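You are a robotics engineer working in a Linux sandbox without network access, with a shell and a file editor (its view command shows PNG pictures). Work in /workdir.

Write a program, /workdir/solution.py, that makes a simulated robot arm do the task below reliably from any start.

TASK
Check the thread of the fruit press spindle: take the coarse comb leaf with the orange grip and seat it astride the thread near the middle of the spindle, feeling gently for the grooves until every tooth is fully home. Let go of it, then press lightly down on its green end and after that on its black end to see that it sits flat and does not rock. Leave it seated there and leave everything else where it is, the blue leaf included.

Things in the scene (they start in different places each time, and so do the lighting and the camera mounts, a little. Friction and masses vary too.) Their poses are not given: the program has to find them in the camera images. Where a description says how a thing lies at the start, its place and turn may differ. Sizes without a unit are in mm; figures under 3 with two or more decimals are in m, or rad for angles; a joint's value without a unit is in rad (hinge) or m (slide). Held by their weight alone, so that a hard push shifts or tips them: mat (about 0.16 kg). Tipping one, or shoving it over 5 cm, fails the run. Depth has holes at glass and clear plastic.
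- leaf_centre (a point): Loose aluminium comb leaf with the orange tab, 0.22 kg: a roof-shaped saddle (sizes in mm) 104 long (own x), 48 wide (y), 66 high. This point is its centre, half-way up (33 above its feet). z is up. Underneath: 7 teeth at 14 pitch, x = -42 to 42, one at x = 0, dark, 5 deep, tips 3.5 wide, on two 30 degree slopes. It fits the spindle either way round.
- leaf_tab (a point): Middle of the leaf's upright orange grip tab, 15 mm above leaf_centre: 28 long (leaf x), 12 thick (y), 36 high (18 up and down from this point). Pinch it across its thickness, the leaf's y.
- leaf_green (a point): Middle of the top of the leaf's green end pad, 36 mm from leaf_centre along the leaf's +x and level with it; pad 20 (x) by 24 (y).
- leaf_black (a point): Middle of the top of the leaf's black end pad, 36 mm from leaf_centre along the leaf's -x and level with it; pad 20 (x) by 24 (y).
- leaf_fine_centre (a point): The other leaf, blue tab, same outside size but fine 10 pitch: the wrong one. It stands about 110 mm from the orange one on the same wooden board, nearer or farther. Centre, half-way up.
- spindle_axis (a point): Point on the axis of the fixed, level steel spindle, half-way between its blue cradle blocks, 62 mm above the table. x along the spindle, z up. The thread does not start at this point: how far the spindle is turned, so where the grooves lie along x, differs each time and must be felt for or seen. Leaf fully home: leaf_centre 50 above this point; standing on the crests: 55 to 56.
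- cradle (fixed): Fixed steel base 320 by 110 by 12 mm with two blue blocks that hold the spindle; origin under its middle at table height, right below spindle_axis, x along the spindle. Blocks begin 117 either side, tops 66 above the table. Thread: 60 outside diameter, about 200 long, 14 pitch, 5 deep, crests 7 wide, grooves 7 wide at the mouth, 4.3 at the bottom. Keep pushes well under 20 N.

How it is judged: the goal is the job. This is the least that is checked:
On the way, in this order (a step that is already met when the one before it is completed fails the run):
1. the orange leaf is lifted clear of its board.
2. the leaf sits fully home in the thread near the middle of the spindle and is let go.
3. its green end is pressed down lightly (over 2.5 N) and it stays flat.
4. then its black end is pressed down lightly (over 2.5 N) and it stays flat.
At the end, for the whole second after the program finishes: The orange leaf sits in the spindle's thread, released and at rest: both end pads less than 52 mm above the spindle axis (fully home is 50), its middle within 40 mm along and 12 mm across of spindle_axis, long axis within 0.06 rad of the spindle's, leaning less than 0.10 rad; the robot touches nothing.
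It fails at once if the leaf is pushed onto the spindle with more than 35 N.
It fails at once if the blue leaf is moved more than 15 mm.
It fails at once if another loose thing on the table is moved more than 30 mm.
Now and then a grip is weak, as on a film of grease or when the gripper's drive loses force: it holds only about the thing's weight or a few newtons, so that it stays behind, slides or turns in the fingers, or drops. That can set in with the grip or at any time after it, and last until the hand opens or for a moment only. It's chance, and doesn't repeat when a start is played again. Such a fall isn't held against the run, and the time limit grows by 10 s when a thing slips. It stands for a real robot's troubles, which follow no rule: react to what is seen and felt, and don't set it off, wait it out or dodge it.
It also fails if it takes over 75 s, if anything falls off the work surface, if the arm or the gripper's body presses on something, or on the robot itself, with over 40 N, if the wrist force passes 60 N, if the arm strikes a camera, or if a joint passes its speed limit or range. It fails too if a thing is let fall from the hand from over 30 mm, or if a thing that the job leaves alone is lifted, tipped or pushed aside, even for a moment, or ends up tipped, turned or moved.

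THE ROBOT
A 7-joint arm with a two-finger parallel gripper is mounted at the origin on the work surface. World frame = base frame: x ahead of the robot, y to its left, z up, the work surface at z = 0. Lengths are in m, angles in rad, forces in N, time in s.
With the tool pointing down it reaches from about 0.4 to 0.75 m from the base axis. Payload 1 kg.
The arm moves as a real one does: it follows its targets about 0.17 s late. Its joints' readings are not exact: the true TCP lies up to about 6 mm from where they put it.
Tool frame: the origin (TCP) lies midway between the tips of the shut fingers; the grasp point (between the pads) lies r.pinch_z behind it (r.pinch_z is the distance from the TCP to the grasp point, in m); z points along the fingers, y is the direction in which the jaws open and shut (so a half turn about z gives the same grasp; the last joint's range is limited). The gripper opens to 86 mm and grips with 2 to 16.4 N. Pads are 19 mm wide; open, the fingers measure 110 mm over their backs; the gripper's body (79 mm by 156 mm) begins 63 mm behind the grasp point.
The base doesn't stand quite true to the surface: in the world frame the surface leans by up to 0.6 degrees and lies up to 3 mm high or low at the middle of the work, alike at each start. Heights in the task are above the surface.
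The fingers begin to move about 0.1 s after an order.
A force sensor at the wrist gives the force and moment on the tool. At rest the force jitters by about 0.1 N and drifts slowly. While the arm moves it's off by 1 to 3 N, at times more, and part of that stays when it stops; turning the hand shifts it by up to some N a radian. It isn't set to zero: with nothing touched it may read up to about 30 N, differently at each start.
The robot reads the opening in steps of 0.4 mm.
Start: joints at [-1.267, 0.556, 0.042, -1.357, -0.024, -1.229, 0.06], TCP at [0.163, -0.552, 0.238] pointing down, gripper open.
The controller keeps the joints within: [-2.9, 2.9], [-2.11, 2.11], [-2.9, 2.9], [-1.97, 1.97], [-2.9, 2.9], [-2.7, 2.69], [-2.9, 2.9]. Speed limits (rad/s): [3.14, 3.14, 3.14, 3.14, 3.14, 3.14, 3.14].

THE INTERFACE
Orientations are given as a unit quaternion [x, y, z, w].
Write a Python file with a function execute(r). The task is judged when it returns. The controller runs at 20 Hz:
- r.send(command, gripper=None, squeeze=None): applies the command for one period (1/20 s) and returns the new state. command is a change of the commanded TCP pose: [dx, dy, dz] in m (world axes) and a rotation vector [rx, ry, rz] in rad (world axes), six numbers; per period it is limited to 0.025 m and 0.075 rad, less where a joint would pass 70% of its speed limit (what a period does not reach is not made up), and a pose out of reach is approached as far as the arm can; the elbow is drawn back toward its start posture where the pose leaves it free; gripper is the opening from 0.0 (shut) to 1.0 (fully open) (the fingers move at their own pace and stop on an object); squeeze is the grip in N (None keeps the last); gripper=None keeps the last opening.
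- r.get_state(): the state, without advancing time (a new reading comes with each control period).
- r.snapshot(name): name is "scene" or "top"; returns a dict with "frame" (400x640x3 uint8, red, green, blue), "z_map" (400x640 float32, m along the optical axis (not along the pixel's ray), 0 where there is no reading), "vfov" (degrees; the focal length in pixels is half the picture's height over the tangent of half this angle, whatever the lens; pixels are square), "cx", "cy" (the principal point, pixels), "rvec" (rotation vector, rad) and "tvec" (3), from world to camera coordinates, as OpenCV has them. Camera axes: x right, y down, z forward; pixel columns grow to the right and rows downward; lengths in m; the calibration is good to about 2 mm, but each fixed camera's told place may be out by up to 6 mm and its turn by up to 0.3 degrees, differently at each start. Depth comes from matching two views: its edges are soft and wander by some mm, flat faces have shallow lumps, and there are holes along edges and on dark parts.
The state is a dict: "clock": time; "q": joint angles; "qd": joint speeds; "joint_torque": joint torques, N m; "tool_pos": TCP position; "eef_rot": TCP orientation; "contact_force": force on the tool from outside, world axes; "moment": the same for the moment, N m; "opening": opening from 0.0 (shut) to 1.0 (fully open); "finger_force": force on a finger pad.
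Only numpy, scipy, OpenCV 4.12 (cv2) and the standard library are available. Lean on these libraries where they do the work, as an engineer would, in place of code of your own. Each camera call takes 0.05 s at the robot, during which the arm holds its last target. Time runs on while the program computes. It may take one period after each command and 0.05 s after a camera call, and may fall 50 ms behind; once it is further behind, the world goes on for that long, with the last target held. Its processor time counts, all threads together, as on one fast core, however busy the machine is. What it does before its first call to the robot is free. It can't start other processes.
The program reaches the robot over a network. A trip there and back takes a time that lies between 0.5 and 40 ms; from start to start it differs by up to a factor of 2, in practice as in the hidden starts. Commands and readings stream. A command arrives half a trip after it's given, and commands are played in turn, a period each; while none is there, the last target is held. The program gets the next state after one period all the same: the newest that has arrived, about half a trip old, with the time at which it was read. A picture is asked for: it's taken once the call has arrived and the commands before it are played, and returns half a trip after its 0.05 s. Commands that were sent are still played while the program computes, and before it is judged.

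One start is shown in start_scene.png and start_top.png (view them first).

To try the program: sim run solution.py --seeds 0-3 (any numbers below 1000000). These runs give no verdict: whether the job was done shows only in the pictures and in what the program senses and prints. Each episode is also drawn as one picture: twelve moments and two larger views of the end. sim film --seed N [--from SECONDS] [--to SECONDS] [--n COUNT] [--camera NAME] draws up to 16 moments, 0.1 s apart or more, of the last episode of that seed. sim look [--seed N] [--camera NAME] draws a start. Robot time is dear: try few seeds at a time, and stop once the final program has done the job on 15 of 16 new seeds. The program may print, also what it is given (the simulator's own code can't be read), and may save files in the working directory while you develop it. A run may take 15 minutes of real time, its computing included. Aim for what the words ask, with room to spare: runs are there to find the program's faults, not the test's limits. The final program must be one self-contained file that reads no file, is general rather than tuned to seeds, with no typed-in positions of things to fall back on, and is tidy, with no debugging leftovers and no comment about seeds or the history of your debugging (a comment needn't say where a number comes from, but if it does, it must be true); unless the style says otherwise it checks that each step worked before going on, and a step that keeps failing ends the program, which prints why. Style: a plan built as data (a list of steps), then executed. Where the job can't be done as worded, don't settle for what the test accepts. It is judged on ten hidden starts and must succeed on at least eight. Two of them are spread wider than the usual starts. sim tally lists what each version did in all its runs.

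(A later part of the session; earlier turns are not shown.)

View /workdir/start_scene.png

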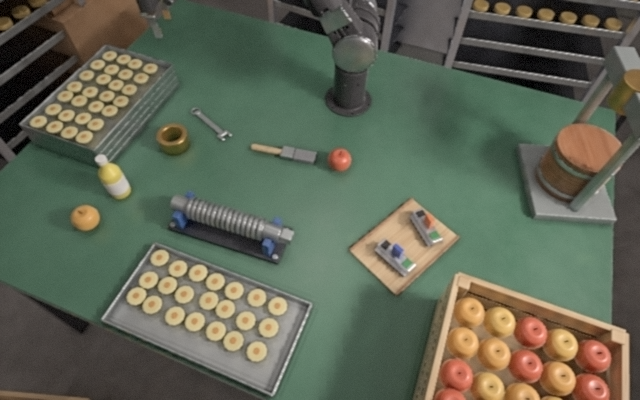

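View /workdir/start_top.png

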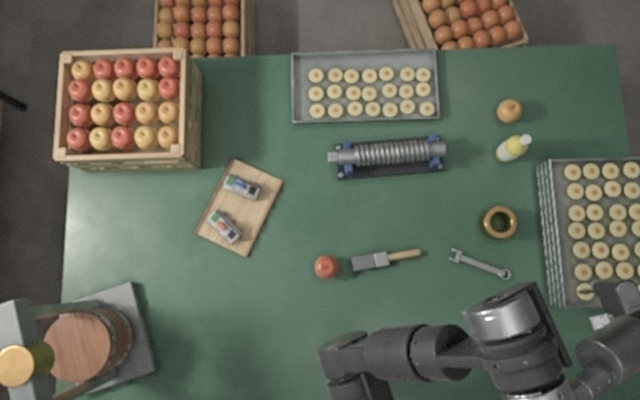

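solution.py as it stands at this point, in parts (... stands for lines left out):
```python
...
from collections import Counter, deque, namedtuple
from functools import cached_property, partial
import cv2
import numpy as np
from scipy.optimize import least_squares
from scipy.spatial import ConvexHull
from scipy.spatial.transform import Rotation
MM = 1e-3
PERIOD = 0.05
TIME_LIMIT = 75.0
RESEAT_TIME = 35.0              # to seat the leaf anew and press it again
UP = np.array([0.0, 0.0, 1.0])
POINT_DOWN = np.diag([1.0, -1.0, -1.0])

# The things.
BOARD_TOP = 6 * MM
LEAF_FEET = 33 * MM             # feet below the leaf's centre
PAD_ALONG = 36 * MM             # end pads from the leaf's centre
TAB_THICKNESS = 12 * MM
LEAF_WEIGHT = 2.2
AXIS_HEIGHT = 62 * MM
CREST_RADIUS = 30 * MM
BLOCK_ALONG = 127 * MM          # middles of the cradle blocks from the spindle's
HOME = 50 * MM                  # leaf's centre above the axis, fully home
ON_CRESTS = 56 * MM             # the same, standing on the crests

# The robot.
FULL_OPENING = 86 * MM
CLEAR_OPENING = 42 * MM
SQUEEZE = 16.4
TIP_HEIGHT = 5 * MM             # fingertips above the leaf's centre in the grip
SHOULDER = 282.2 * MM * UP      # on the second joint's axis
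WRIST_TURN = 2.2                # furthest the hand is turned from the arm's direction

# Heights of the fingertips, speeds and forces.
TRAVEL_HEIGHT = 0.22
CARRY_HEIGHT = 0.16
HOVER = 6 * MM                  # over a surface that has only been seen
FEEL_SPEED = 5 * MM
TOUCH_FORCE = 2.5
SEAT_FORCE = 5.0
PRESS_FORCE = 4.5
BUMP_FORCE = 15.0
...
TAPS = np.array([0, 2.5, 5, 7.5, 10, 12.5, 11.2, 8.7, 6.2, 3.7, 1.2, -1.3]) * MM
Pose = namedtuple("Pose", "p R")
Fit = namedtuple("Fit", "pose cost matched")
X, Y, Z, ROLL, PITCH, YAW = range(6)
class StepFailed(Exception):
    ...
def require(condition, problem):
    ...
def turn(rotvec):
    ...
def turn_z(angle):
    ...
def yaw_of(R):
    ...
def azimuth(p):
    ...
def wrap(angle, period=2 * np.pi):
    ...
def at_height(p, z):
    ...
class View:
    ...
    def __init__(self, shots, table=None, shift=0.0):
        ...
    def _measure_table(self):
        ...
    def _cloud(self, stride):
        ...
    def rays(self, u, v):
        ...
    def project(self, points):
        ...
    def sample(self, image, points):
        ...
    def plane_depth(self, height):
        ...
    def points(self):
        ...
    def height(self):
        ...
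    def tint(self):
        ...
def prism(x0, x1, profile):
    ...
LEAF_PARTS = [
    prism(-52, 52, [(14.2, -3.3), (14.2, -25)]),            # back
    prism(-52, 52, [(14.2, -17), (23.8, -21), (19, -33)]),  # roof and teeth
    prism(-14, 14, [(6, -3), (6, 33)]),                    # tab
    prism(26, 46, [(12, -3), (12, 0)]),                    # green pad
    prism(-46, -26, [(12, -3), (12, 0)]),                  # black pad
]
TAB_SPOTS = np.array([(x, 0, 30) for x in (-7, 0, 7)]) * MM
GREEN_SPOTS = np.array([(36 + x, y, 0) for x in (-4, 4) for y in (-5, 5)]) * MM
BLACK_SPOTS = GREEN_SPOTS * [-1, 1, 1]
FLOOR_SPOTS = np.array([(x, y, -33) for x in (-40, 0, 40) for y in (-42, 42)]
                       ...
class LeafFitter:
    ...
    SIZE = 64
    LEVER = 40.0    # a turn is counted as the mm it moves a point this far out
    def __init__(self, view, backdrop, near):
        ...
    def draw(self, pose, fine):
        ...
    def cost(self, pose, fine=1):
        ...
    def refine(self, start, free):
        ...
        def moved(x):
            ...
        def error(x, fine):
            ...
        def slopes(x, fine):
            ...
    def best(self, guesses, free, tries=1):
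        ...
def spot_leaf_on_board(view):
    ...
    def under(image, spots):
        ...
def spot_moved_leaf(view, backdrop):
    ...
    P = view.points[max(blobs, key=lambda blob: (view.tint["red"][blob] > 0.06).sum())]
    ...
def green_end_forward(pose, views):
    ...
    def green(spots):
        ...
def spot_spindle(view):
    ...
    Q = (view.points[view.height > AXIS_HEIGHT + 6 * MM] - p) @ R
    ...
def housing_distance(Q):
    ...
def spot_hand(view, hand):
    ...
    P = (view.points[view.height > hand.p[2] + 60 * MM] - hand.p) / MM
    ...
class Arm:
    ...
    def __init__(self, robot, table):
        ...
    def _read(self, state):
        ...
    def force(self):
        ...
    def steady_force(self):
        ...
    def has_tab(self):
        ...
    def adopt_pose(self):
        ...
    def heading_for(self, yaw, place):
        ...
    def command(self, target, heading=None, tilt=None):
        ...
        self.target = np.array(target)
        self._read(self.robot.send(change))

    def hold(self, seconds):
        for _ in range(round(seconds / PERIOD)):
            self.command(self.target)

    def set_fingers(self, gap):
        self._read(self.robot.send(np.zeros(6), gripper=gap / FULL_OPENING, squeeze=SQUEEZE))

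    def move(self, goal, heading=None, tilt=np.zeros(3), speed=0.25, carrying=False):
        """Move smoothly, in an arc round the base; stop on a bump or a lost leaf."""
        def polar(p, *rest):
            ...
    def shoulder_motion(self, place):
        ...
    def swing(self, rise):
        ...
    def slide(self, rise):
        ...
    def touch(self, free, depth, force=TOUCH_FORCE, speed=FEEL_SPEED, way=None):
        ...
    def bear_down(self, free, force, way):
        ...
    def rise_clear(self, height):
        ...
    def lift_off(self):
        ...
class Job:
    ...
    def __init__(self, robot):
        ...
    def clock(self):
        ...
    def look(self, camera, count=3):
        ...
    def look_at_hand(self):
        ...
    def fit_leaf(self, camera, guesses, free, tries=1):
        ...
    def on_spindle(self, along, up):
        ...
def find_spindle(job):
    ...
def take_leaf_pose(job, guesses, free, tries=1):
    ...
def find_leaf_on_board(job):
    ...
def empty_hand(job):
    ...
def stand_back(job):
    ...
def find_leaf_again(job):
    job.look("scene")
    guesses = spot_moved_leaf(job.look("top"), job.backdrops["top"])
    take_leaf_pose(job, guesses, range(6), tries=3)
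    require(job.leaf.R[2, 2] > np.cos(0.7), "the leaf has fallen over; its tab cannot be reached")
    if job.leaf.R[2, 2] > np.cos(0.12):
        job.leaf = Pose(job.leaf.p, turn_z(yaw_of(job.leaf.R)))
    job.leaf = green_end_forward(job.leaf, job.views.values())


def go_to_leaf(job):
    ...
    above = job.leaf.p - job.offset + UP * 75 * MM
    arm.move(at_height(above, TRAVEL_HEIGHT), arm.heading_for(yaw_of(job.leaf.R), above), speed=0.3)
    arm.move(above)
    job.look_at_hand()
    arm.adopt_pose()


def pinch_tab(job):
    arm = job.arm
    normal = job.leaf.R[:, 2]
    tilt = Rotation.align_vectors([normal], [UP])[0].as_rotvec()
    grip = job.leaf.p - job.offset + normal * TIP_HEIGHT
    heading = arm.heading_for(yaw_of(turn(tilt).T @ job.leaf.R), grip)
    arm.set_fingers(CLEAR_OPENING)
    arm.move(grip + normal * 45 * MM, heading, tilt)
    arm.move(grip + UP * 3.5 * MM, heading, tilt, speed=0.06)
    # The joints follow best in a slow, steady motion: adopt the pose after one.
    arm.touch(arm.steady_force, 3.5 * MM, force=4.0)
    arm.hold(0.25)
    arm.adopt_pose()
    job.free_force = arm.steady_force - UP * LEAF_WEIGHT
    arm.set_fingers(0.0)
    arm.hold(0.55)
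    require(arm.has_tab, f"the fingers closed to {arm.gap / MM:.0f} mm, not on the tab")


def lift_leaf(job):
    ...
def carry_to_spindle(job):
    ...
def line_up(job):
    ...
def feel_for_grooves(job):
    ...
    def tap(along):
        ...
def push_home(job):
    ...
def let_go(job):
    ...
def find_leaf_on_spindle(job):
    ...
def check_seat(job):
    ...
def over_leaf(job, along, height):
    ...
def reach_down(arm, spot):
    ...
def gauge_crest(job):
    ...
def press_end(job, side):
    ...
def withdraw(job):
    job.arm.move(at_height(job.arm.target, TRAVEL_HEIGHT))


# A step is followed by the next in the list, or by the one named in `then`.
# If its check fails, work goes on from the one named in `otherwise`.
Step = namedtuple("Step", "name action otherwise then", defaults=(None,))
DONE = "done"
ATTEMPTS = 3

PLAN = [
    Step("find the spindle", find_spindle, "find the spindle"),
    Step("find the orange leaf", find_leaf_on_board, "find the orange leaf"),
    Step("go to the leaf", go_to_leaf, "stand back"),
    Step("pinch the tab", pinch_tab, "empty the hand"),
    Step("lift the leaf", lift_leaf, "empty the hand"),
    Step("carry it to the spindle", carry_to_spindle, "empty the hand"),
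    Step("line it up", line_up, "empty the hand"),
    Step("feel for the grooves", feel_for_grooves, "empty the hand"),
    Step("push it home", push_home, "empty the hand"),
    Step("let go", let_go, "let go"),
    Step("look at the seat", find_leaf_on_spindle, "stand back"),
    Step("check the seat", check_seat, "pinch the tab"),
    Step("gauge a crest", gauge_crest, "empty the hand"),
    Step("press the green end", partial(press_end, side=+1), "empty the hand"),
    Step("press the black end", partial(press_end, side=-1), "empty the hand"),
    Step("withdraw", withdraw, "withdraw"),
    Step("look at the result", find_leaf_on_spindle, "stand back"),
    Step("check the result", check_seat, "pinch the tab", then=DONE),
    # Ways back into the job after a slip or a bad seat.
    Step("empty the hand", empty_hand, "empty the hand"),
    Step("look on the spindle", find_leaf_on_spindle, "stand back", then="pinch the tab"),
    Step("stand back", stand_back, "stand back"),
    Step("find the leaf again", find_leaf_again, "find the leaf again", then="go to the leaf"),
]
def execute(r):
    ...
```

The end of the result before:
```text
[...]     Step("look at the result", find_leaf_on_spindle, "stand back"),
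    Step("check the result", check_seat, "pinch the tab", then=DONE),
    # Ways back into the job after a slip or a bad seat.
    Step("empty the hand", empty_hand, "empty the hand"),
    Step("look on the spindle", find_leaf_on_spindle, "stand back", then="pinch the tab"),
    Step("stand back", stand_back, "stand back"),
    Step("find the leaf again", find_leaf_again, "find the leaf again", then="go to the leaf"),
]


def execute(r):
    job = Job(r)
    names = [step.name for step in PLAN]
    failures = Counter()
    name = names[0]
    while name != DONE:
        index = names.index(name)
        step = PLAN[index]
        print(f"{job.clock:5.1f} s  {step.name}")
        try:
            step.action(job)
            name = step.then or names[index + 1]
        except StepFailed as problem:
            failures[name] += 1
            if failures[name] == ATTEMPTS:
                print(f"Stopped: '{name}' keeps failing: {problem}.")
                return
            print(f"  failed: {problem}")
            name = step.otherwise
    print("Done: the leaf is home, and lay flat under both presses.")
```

```bash
cd /workdir; python3 - <<'E'
s=open('solution.py').read()
def rep(a,b):
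    global s
    assert s.count(a)==1,(s.count(a),a); s=s.replace(a,b)
def between(a,b,new):
    global s
    i=s.index(a); j=s.index(b,i) if b else len(s); s=s[:i]+new+s[j:]
rep("TAB_THICKNESS = 12 * MM\n","TAB_THICKNESS = 12 * MM\nTAB_LENGTH = 28 * MM\n")
rep("SQUEEZE = 16.4\n","SQUEEZE = 16.4\nPIVOT_SQUEEZE = 3.0             # carries the leaf, but lets it turn\n")
rep("def set_fingers(self, gap):","def set_fingers(self, gap, squeeze=SQUEEZE):")
rep("squeeze=SQUEEZE))","squeeze=squeeze))")
between("    require(job.leaf.R[2, 2] > np.cos(0.7)","def pinch_tab",'''    print('   found', job.leaf.p.round(3), Rotation.from_matrix(job.leaf.R).as_euler('xyz').round(2))  #DBG
    if job.leaf.R[2, 2] > np.cos(0.12):
        job.leaf = Pose(job.leaf.p, turn_z(yaw_of(job.leaf.R)))


def check_standing(job):
    require(job.leaf.R[2, 2] > np.cos(0.6), "the leaf has fallen over")


def hover_over(job, place, yaw):
    """Bring the open hand over a place that was seen, and tie camera and arm there."""
    arm = job.arm
    above = place - job.offset + UP * 75 * MM
    arm.set_fingers(CLEAR_OPENING)
    arm.move(at_height(arm.target, max(arm.target[2], TRAVEL_HEIGHT)))
    arm.move(at_height(above, TRAVEL_HEIGHT), arm.heading_for(yaw, above), speed=0.3)
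    arm.move(above)
    job.look_at_hand()
    arm.adopt_pose()


def stand_leaf_up(job):
    """Lift a fallen leaf lightly by the ends of its tab, so that it swings upright."""
    arm = job.arm
    p, R = job.leaf
    require(abs(R[2, 0]) < 0.4 and R[2, 2] > -0.8, "the leaf lies so that its tab cannot be reached")
    pivot = p + R[:, 2] * 21 * MM
    hover_over(job, pivot, yaw_of(R) + np.pi / 2)
    grip = pivot - job.offset - UP * 5 * MM
    arm.move(grip + UP * 40 * MM)
    arm.hold(0.25)
    free = arm.steady_force
    require(not arm.touch(free, 40 * MM, force=4.0, speed=25 * MM), "something is in the way of the tab")
    arm.hold(0.2)
    arm.set_fingers(0.0, PIVOT_SQUEEZE)
    arm.hold(0.5)
    require(abs(arm.gap - TAB_LENGTH) < 4 * MM, "the fingers missed the ends of the tab")
    arm.move(grip + UP * 62 * MM, speed=0.045)
    arm.hold(0.4)
    job.look("scene"); print('   hang', arm.gap, arm.steady_force - free)  #DBG
    require(arm.gap > TAB_LENGTH - 4 * MM, "the leaf slipped out of the fingers")
    landed = arm.touch(arm.steady_force, 30 * MM, force=1.3, speed=10 * MM)
    require(landed, "the table was not felt")
    arm.set_fingers(CLEAR_OPENING)
    arm.hold(0.4)


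def go_to_leaf(job):
    hover_over(job, job.leaf.p, yaw_of(job.leaf.R))


''')
rep('''    Step("find the leaf again", find_leaf_again, "find the leaf again", then="go to the leaf"),
''','''    Step("find the leaf again", find_leaf_again, "find the leaf again"),
    Step("check that it stands", check_standing, "stand it up", then="go to the leaf"),
    Step("stand it up", stand_leaf_up, "empty the hand", then="stand back"),
''')
open('solution.py','w').write(s)
E
sed -i 's/w.shots\[:33\]/w.shots[:35]/' wrap.txt
F='s  (find the [so]|go to|lift|carry|let go|check|withdraw|look at|press|gauge)|  tap |  press |crest '
cat solution.py wrap.txt h_late.txt > dev.py; sim run dev.py --seeds 16-18 | grep -v -E "$F"
```

```text
seed 16: ran (67.78 s, 1.33 s of it while the program computed)
  peaks (forces smoothed over 0.04 s; joint_speed as a share of its limit): {'wrist_N': 7.23, 'joint_speed': 0.42}
  printed:
      6.2 s  pinch the tab
       drop at 0.07
      failed: the leaf slipped out of the fingers
     12.4 s  empty the hand
     13.3 s  look on the spindle
       seen -32.9 along, 6.7 across, 25.8 up, roll -0.467, match 0.02 False
      failed: the leaf is not on the spindle
     14.1 s  stand back
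     16.4 s  find the leaf again
       found [ 0.55  -0.253  0.012] [-1.9  -0.01  0.99]
      failed: the leaf has fallen over
     17.3 s  stand it up
       hang 0.02815258358662614 [ 0.31707839  0.10761591 -2.11785401]
     27.2 s  stand back
     30.2 s  find the leaf again
       found [ 0.538 -0.247  0.032] [ 0.    0.02 -2.15]
     34.6 s  pinch the tab
     39.4 s  line it up
      held: [-1.3 -0.2 -3. ] mm from the tips, pitch -0.00, match 0.68
     40.9 s  feel for the grooves
      taps: [ 0.  -0.1 -5.5] mm
     47.1 s  push it home
      8.0 N: 5.6 mm below the crests
       seat [ 0.2 -1.2  1.4] [3.2 1.3 8.5]
       seen 1.7 along, 0.2 across, 50.0 up, roll 0.052, match 0.80 [ 0.6  0.6 -3.1]
      2 mm from the middle, 50 mm up, leaning 0.015 rad
      4.7 N: pad 50.1 mm above the axis, gave 0.1 mm
      5.4 N: pad 50.1 mm above the axis, gave 0.2 mm
       seen 1.5 along, 0.2 across, 49.6 up, roll 0.058, match 0.80 [ 1.4  1.8 -3.6]
      2 mm from the middle, 50 mm up, leaning 0.017 rad
    Done: the leaf is home, and lay flat under both presses.
    log 017e
seed 17: ran (42.02 s, 1.27 s of it while the program computed)
  peaks (forces smoothed over 0.04 s; joint_speed as a share of its limit): {'wrist_N': 40.68, 'joint_speed': 0.54}
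  printed:
      6.3 s  pinch the tab
       drop at 0.02
     11.9 s  line it up
      failed: the leaf slipped out of the fingers
     12.7 s  empty the hand
     13.7 s  look on the spindle
       seen -34.2 along, 2.9 across, 29.1 up, roll -0.354, match 0.01 False
      failed: the leaf is not on the spindle
     14.5 s  stand back
     16.9 s  find the leaf again
       found [ 0.421 -0.121  0.01 ] [-1.87  0.02  1.93]
      failed: the leaf has fallen over
     17.8 s  stand it up
      failed: the fingers missed the ends of the tab
     24.7 s  empty the hand
      failed: the hand bumped into something
     25.6 s  empty the hand
     27.1 s  look on the spindle
       seen -17.7 along, -5.2 across, 28.8 up, roll -0.088, match 0.00 False
      failed: the leaf is not on the spindle
     27.9 s  stand back
     30.1 s  find the leaf again
       found [ 0.422 -0.122  0.009] [-1.89 -0.    1.95]
      failed: the leaf has fallen over
     30.9 s  stand it up
      failed: the fingers missed the ends of the tab
     37.4 s  empty the hand
      failed: the hand bumped into something
     38.2 s  empty the hand
     39.8 s  look on the spindle
       seen -19.7 along, -4.4 across, 28.6 up, roll -0.093, match 0.00 False
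    Stopped: 'look on the spindle' keeps failing: the leaf is not on the spindle.
    log c00b
seed 18: ran (40.65 s, 1.35 s of it while the program computed)
  peaks (forces smoothed over 0.04 s; joint_speed as a share of its limit): {'wrist_N': 50.23, 'joint_speed': 0.55}
  printed:
      6.2 s  pinch the tab
       drop at 0.07
      failed: the leaf slipped out of the fingers
     11.8 s  empty the hand
     12.7 s  look on the spindle
       seen -30.8 along, 1.7 across, 28.3 up, roll -0.270, match 0.01 False
      failed: the leaf is not on the spindle
     13.4 s  stand back
     15.8 s  find the leaf again
       found [ 0.417 -0.056  0.009] [-1.87  0.    1.68]
      failed: the leaf has fallen over
     16.6 s  stand it up
      failed: the fingers missed the ends of the tab
     23.2 s  empty the hand
      failed: the hand bumped into something
     24.1 s  empty the hand
     25.7 s  look on the spindle
       seen -25.9 along, 0.1 across, 28.1 up, roll -0.223, match 0.01 False
      failed: the leaf is not on the spindle
     26.5 s  stand back
     28.7 s  find the leaf again
       found [ 0.418 -0.059  0.008] [-1.9   0.01  1.73]
      failed: the leaf has fallen over
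     29.5 s  stand it up
      failed: the fingers missed the ends of the tab
     35.9 s  empty the hand
      failed: the hand bumped into something
     36.8 s  empty the hand
     38.4 s  look on the spindle
       seen -28.1 along, -2.8 across, 27.6 up, roll -0.141, match 0.00 False
    Stopped: 'look on the spindle' keeps failing: the leaf is not on the spindle.
    log 1c4f
seed 16 drawn, picture: /workdir/pics/film_34_16.png
seed 17 drawn, picture: /workdir/pics/film_34_17.png
seed 18 drawn, picture: /workdir/pics/film_34_18.png
3 run
```

```bash
cd /workdir; python3 - <<'E'
import pickle,numpy as np
from scipy.spatial.transform import Rotation as Rot
np.set_printoptions(precision=2,suppress=True,linewidth=220)
for k in('1c4f',):
    log,sh,sp=pickle.load(open('/workdir/logs/%s.pkl'%k,'rb'))
    L=[l for l in log if 19<l[2]['clock']<24.8]
    for t,c,s in L[::2]: print(t[:6],round(s['clock'],2),'cmd',((c+log[0][2]['tool_pos'])*1e3+[0,-4.2,9.8]).round(0),(s['tool_pos']*1e3).round(0),'F',(s['contact_force']-L[0][2]['contact_force']).round(1),'gap',round(s['opening']*86,1),round(s['finger_force'],1),s['q'])
E
sim film --seed 18 --from 20 --to 24.5 --n 6
```

```text
stand_ 19.02 cmd [397. -64. 131.] [400. -64. 169.] F [0. 0. 0.] gap 41.9 0.0 [-0.01  0.35 -0.12 -1.95  0.06 -0.85 -0.28]
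stand_ 19.12 cmd [397. -64. 111.] [400. -63. 148.] F [ 0.7 -0.9 -1.2] gap 41.9 0.0 [ 0.05  0.4  -0.19 -1.96  0.12 -0.79 -0.33]
stand_ 19.22 cmd [397. -64.  94.] [400. -63. 127.] F [ 0.3  0.2 -1.9] gap 41.9 0.0 [ 0.09  0.46 -0.26 -1.96  0.18 -0.74 -0.39]
stand_ 19.32 cmd [397. -64.  82.] [399. -62. 108.] F [ 0.9 -0.6 -1.9] gap 41.9 0.0 [ 0.13  0.52 -0.31 -1.96  0.25 -0.7  -0.45]
stand_ 19.42 cmd [397. -64.  78.] [399. -63.  93.] F [-0.5 -0.3 -1.1] gap 41.9 0.0 [ 0.15  0.56 -0.34 -1.96  0.3  -0.67 -0.5 ]
stand_ 19.52 cmd [397. -64.  78.] [399. -63.  83.] F [ 0.2 -0.2 -1.7] gap 41.9 0.0 [ 0.16  0.59 -0.36 -1.96  0.34 -0.65 -0.53]
stand_ 19.62 cmd [397. -64.  78.] [399. -64.  79.] F [-0.5 -0.6 -1.2] gap 41.9 0.0 [ 0.16  0.6  -0.37 -1.96  0.35 -0.64 -0.54]
stand_ 19.72 cmd [397. -64.  78.] [399. -64.  78.] F [-0.3 -0.4 -0.7] gap 41.9 0.0 [ 0.17  0.6  -0.37 -1.96  0.36 -0.64 -0.55]
stand_ 19.82 cmd [397. -64.  78.] [398. -64.  78.] F [-0.7 -0.2 -0.8] gap 41.9 0.0 [ 0.17  0.61 -0.38 -1.96  0.36 -0.64 -0.55]
stand_ 20.13 cmd [397. -64.  78.] [398. -64.  77.] F [-0.2 -0.4 -0.7] gap 41.9 0.0 [ 0.17  0.61 -0.38 -1.96  0.36 -0.64 -0.55]
stand_ 20.23 cmd [397. -64.  75.] [397. -64.  77.] F [-0.2 -0.4 -0.6] gap 41.9 0.0 [ 0.17  0.61 -0.38 -1.96  0.36 -0.64 -0.55]
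stand_ 20.33 cmd [397. -64.  66.] [398. -64.  76.] F [ 0.2 -0.5 -0.2] gap 41.9 0.0 [ 0.17  0.61 -0.38 -1.96  0.37 -0.64 -0.56]
stand_ 20.43 cmd [397. -64.  55.] [398. -64.  71.] F [-0.1  0.1 -0.4] gap 41.9 0.0 [ 0.17  0.63 -0.39 -1.96  0.39 -0.63 -0.58]
stand_ 20.53 cmd [397. -64.  45.] [398. -64.  62.] F [-0.7 -0.1 -0.7] gap 41.9 0.0 [ 0.18  0.65 -0.4  -1.96  0.42 -0.61 -0.61]
stand_ 20.63 cmd [397. -64.  39.] [397. -63.  52.] F [-0.6 -0.  -1.5] gap 41.9 0.0 [ 0.18  0.68 -0.4  -1.96  0.46 -0.6  -0.64]
stand_ 20.73 cmd [397. -64.  38.] [397. -63.  43.] F [ 0.2  0.1 -1.1] gap 41.9 0.0 [ 0.18  0.7  -0.41 -1.96  0.49 -0.58 -0.67]
stand_ 20.83 cmd [397. -64.  38.] [397. -64.  38.] F [-0.  -0.1 -1.5] gap 41.9 0.0 [ 0.18  0.71 -0.41 -1.96  0.5  -0.57 -0.68]
stand_ 20.93 cmd [397. -64.  38.] [397. -64.  37.] F [-0.4 -0.1 -0.9] gap 41.9 0.0 [ 0.18  0.72 -0.41 -1.96  0.51 -0.57 -0.69]
stand_ 21.03 cmd [397. -64.  35.] [397. -64.  37.] F [-0.5 -0.1 -1.2] gap 41.9 0.0 [ 0.18  0.72 -0.41 -1.96  0.51 -0.57 -0.69]
stand_ 21.13 cmd [397. -64.  33.] [398. -64.  36.] F [-0.3 -0.6 -0.9] gap 41.9 0.0 [ 0.18  0.72 -0.41 -1.96  0.52 -0.57 -0.7 ]
stand_ 21.23 cmd [397. -64.  30.] [398. -64.  34.] F [-0.5 -0.1 -0.7] gap 41.9 0.0 [ 0.18  0.72 -0.41 -1.96  0.53 -0.56 -0.7 ]
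stand_ 21.33 cmd [397. -64.  28.] [397. -64.  31.] F [-0.4 -0.1 -0.1] gap 41.9 0.0 [ 0.18  0.73 -0.41 -1.96  0.53 -0.56 -0.71]
stand_ 21.43 cmd [397. -64.  25.] [397. -63.  28.] F [-0.5 -1.  -0.7] gap 41.9 0.0 [ 0.18  0.74 -0.42 -1.96  0.54 -0.56 -0.72]
stand_ 21.53 cmd [397. -64.  23.] [397. -63.  26.] F [-0.4 -0.3 -0.4] gap 41.9 0.0 [ 0.18  0.74 -0.42 -1.96  0.55 -0.55 -0.73]
stand_ 21.63 cmd [397. -64.  20.] [397. -63.  23.] F [-0.3 -0.5 -0.8] gap 41.9 0.0 [ 0.18  0.75 -0.42 -1.96  0.56 -0.55 -0.73]
stand_ 21.73 cmd [397. -64.  18.] [397. -63.  21.] F [-0.3 -0.5 -0.8] gap 41.9 0.0 [ 0.18  0.76 -0.42 -1.96  0.57 -0.54 -0.74]
stand_ 21.83 cmd [397. -64.  15.] [397. -63.  19.] F [ 0.  -0.3 -0.8] gap 41.9 0.0 [ 0.18  0.76 -0.42 -1.96  0.58 -0.54 -0.75]
stand_ 21.93 cmd [397. -64.  13.] [397. -64.  16.] F [-0.4  0.2 -1. ] gap 41.9 0.0 [ 0.18  0.77 -0.42 -1.96  0.58 -0.53 -0.76]
stand_ 22.03 cmd [397. -64.  10.] [397. -64.  14.] F [-0.7 -0.4 -1.3] gap 41.9 0.0 [ 0.18  0.77 -0.42 -1.96  0.59 -0.53 -0.76]
stand_ 22.13 cmd [397. -64.   8.] [397. -65.  11.] F [-0.5 -0.5 -0.6] gap 41.9 0.0 [ 0.18  0.78 -0.42 -1.96  0.6  -0.53 -0.77]
stand_ 22.23 cmd [397. -64.   5.] [397. -65.   9.] F [-0.4 -0.4 -1.1] gap 41.9 0.0 [ 0.18  0.78 -0.42 -1.96  0.61 -0.52 -0.78]
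stand_ 22.33 cmd [397. -64.   3.] [397. -66.   7.] F [-0.3 -0.4 -1. ] gap 41.9 0.0 [ 0.17  0.79 -0.42 -1.96  0.61 -0.52 -0.79]
stand_ 22.43 cmd [397. -64.   0.] [397. -65.   4.] F [-0.4  0.4 -0.3] gap 41.9 0.0 [ 0.17  0.8  -0.41 -1.96  0.62 -0.51 -0.79]
stand_ 22.53 cmd [397. -64.  -1.] [397. -65.   2.] F [-2.1  1.2  9.7] gap 41.9 5.2 [ 0.17  0.8  -0.41 -1.96  0.63 -0.51 -0.8 ]
stand_ 22.63 cmd [397. -64.  -1.] [397. -65.   2.] F [-3.3  3.5 24.2] gap 41.9 12.6 [ 0.17  0.8  -0.41 -1.96  0.63 -0.51 -0.8 ]
stand_ 22.73 cmd [397. -64.  -1.] [397. -65.   2.] F [-4.4  3.7 28.4] gap 41.9 14.7 [ 0.17  0.8  -0.41 -1.96  0.63 -0.51 -0.8 ]
stand_ 22.83 cmd [397. -64.  -1.] [397. -65.   2.] F [-4.8  1.4 26.8] gap 40.8 14.0 [ 0.17  0.8  -0.41 -1.96  0.63 -0.51 -0.81]
stand_ 22.93 cmd [397. -64.  -1.] [397. -69.   2.] F [-4.1 -0.7 26.5] gap 34.3 13.6 [ 0.17  0.8  -0.42 -1.96  0.63 -0.51 -0.81]
stand_ 23.03 cmd [397. -64.  -1.] [397. -69.   2.] F [-4.8 -1.6 27.8] gap 34.3 14.3 [ 0.17  0.8  -0.41 -1.96  0.63 -0.51 -0.81]
stand_ 23.13 cmd [397. -64.  -1.] [397. -69.   2.] F [-4.9 -1.9 27.4] gap 34.3 14.1 [ 0.17  0.8  -0.41 -1.96  0.63 -0.5  -0.81]
stand_ 23.23 cmd [397. -64.  -1.] [397. -69.   2.] F [-4.9 -2.  27.1] gap 34.3 14.0 [ 0.17  0.8  -0.41 -1.96  0.63 -0.5  -0.81]
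empty_ 23.33 cmd [397. -64.  -1.] [397. -69.   2.] F [-4.6 -1.9 27.1] gap 34.3 14.1 [ 0.17  0.8  -0.41 -1.96  0.63 -0.51 -0.81]
empty_ 23.43 cmd [397. -64.  -1.] [397. -69.   2.] F [-4.7 -1.8 27.4] gap 34.3 14.1 [ 0.17  0.8  -0.41 -1.96  0.63 -0.51 -0.81]
empty_ 23.53 cmd [397. -64.  -1.] [398. -70.   2.] F [-4.5 -2.8 24.6] gap 28.2 20.4 [ 0.17  0.8  -0.41 -1.96  0.63 -0.5  -0.81]
empty_ 23.63 cmd [397. -64.  -1.] [397. -66.   2.] F [-5.1  6.1 33.6] gap 35.7 16.7 [ 0.17  0.8  -0.41 -1.96  0.64 -0.51 -0.81]
empty_ 23.73 cmd [397. -64.  -1.] [397. -63.   2.] F [-4.4 10.7 39. ] gap 41.1 19.8 [ 0.17  0.8  -0.41 -1.96  0.64 -0.51 -0.81]
empty_ 23.83 cmd [397. -64.  -1.] [397. -63.   2.] F [-4.7  9.7 39.3] gap 41.9 20.0 [ 0.17  0.8  -0.41 -1.96  0.64 -0.51 -0.81]
empty_ 23.93 cmd [397. -64.   3.] [397. -63.   2.] F [-4.5  9.7 39. ] gap 41.9 20.0 [ 0.17  0.8  -0.41 -1.96  0.64 -0.51 -0.81]
empty_ 24.03 cmd [397. -64.  15.] [397. -63.   2.] F [-3.  8. 36.] gap 41.9 18.3 [ 0.17  0.8  -0.41 -1.96  0.64 -0.52 -0.81]
empty_ 24.13 cmd [397. -64.  24.] [395. -63.   3.] F [ 1.4 -0.4 -1.3] gap 41.9 0.1 [ 0.18  0.8  -0.42 -1.96  0.63 -0.52 -0.8 ]
empty_ 24.23 cmd [397. -64.  24.] [391. -63.  11.] F [-0.5 -0.7  0.6] gap 41.9 0.0 [ 0.19  0.79 -0.43 -1.96  0.62 -0.54 -0.79]
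empty_ 24.33 cmd [397. -64.  24.] [394. -64.  17.] F [-0.3 -0.1 -0.5] gap 41.9 0.0 [ 0.19  0.78 -0.44 -1.96  0.61 -0.55 -0.78]
empty_ 24.43 cmd [397. -64.  24.] [395. -64.  20.] F [-0.5 -0.3 -0.8] gap 41.9 0.0 [ 0.2   0.77 -0.45 -1.96  0.61 -0.56 -0.78]
empty_ 24.53 cmd [397. -64.  24.] [396. -64.  21.] F [-0.8 -0.2 -0.8] gap 41.9 0.0 [ 0.2   0.77 -0.45 -1.96  0.61 -0.56 -0.78]
empty_ 24.63 cmd [397. -64.  24.] [396. -64.  22.] F [-0.6 -0.3 -0.9] gap 41.9 0.0 [ 0.2   0.77 -0.45 -1.95  0.61 -0.56 -0.78]
empty_ 24.73 cmd [397. -64.  25.] [397. -64.  22.] F [-0.3 -0.4 -0.9] gap 41.9 0.0 [ 0.2   0.77 -0.45 -1.95  0.61 -0.56 -0.78]
picture: /workdir/pics/part_1_18.png
```

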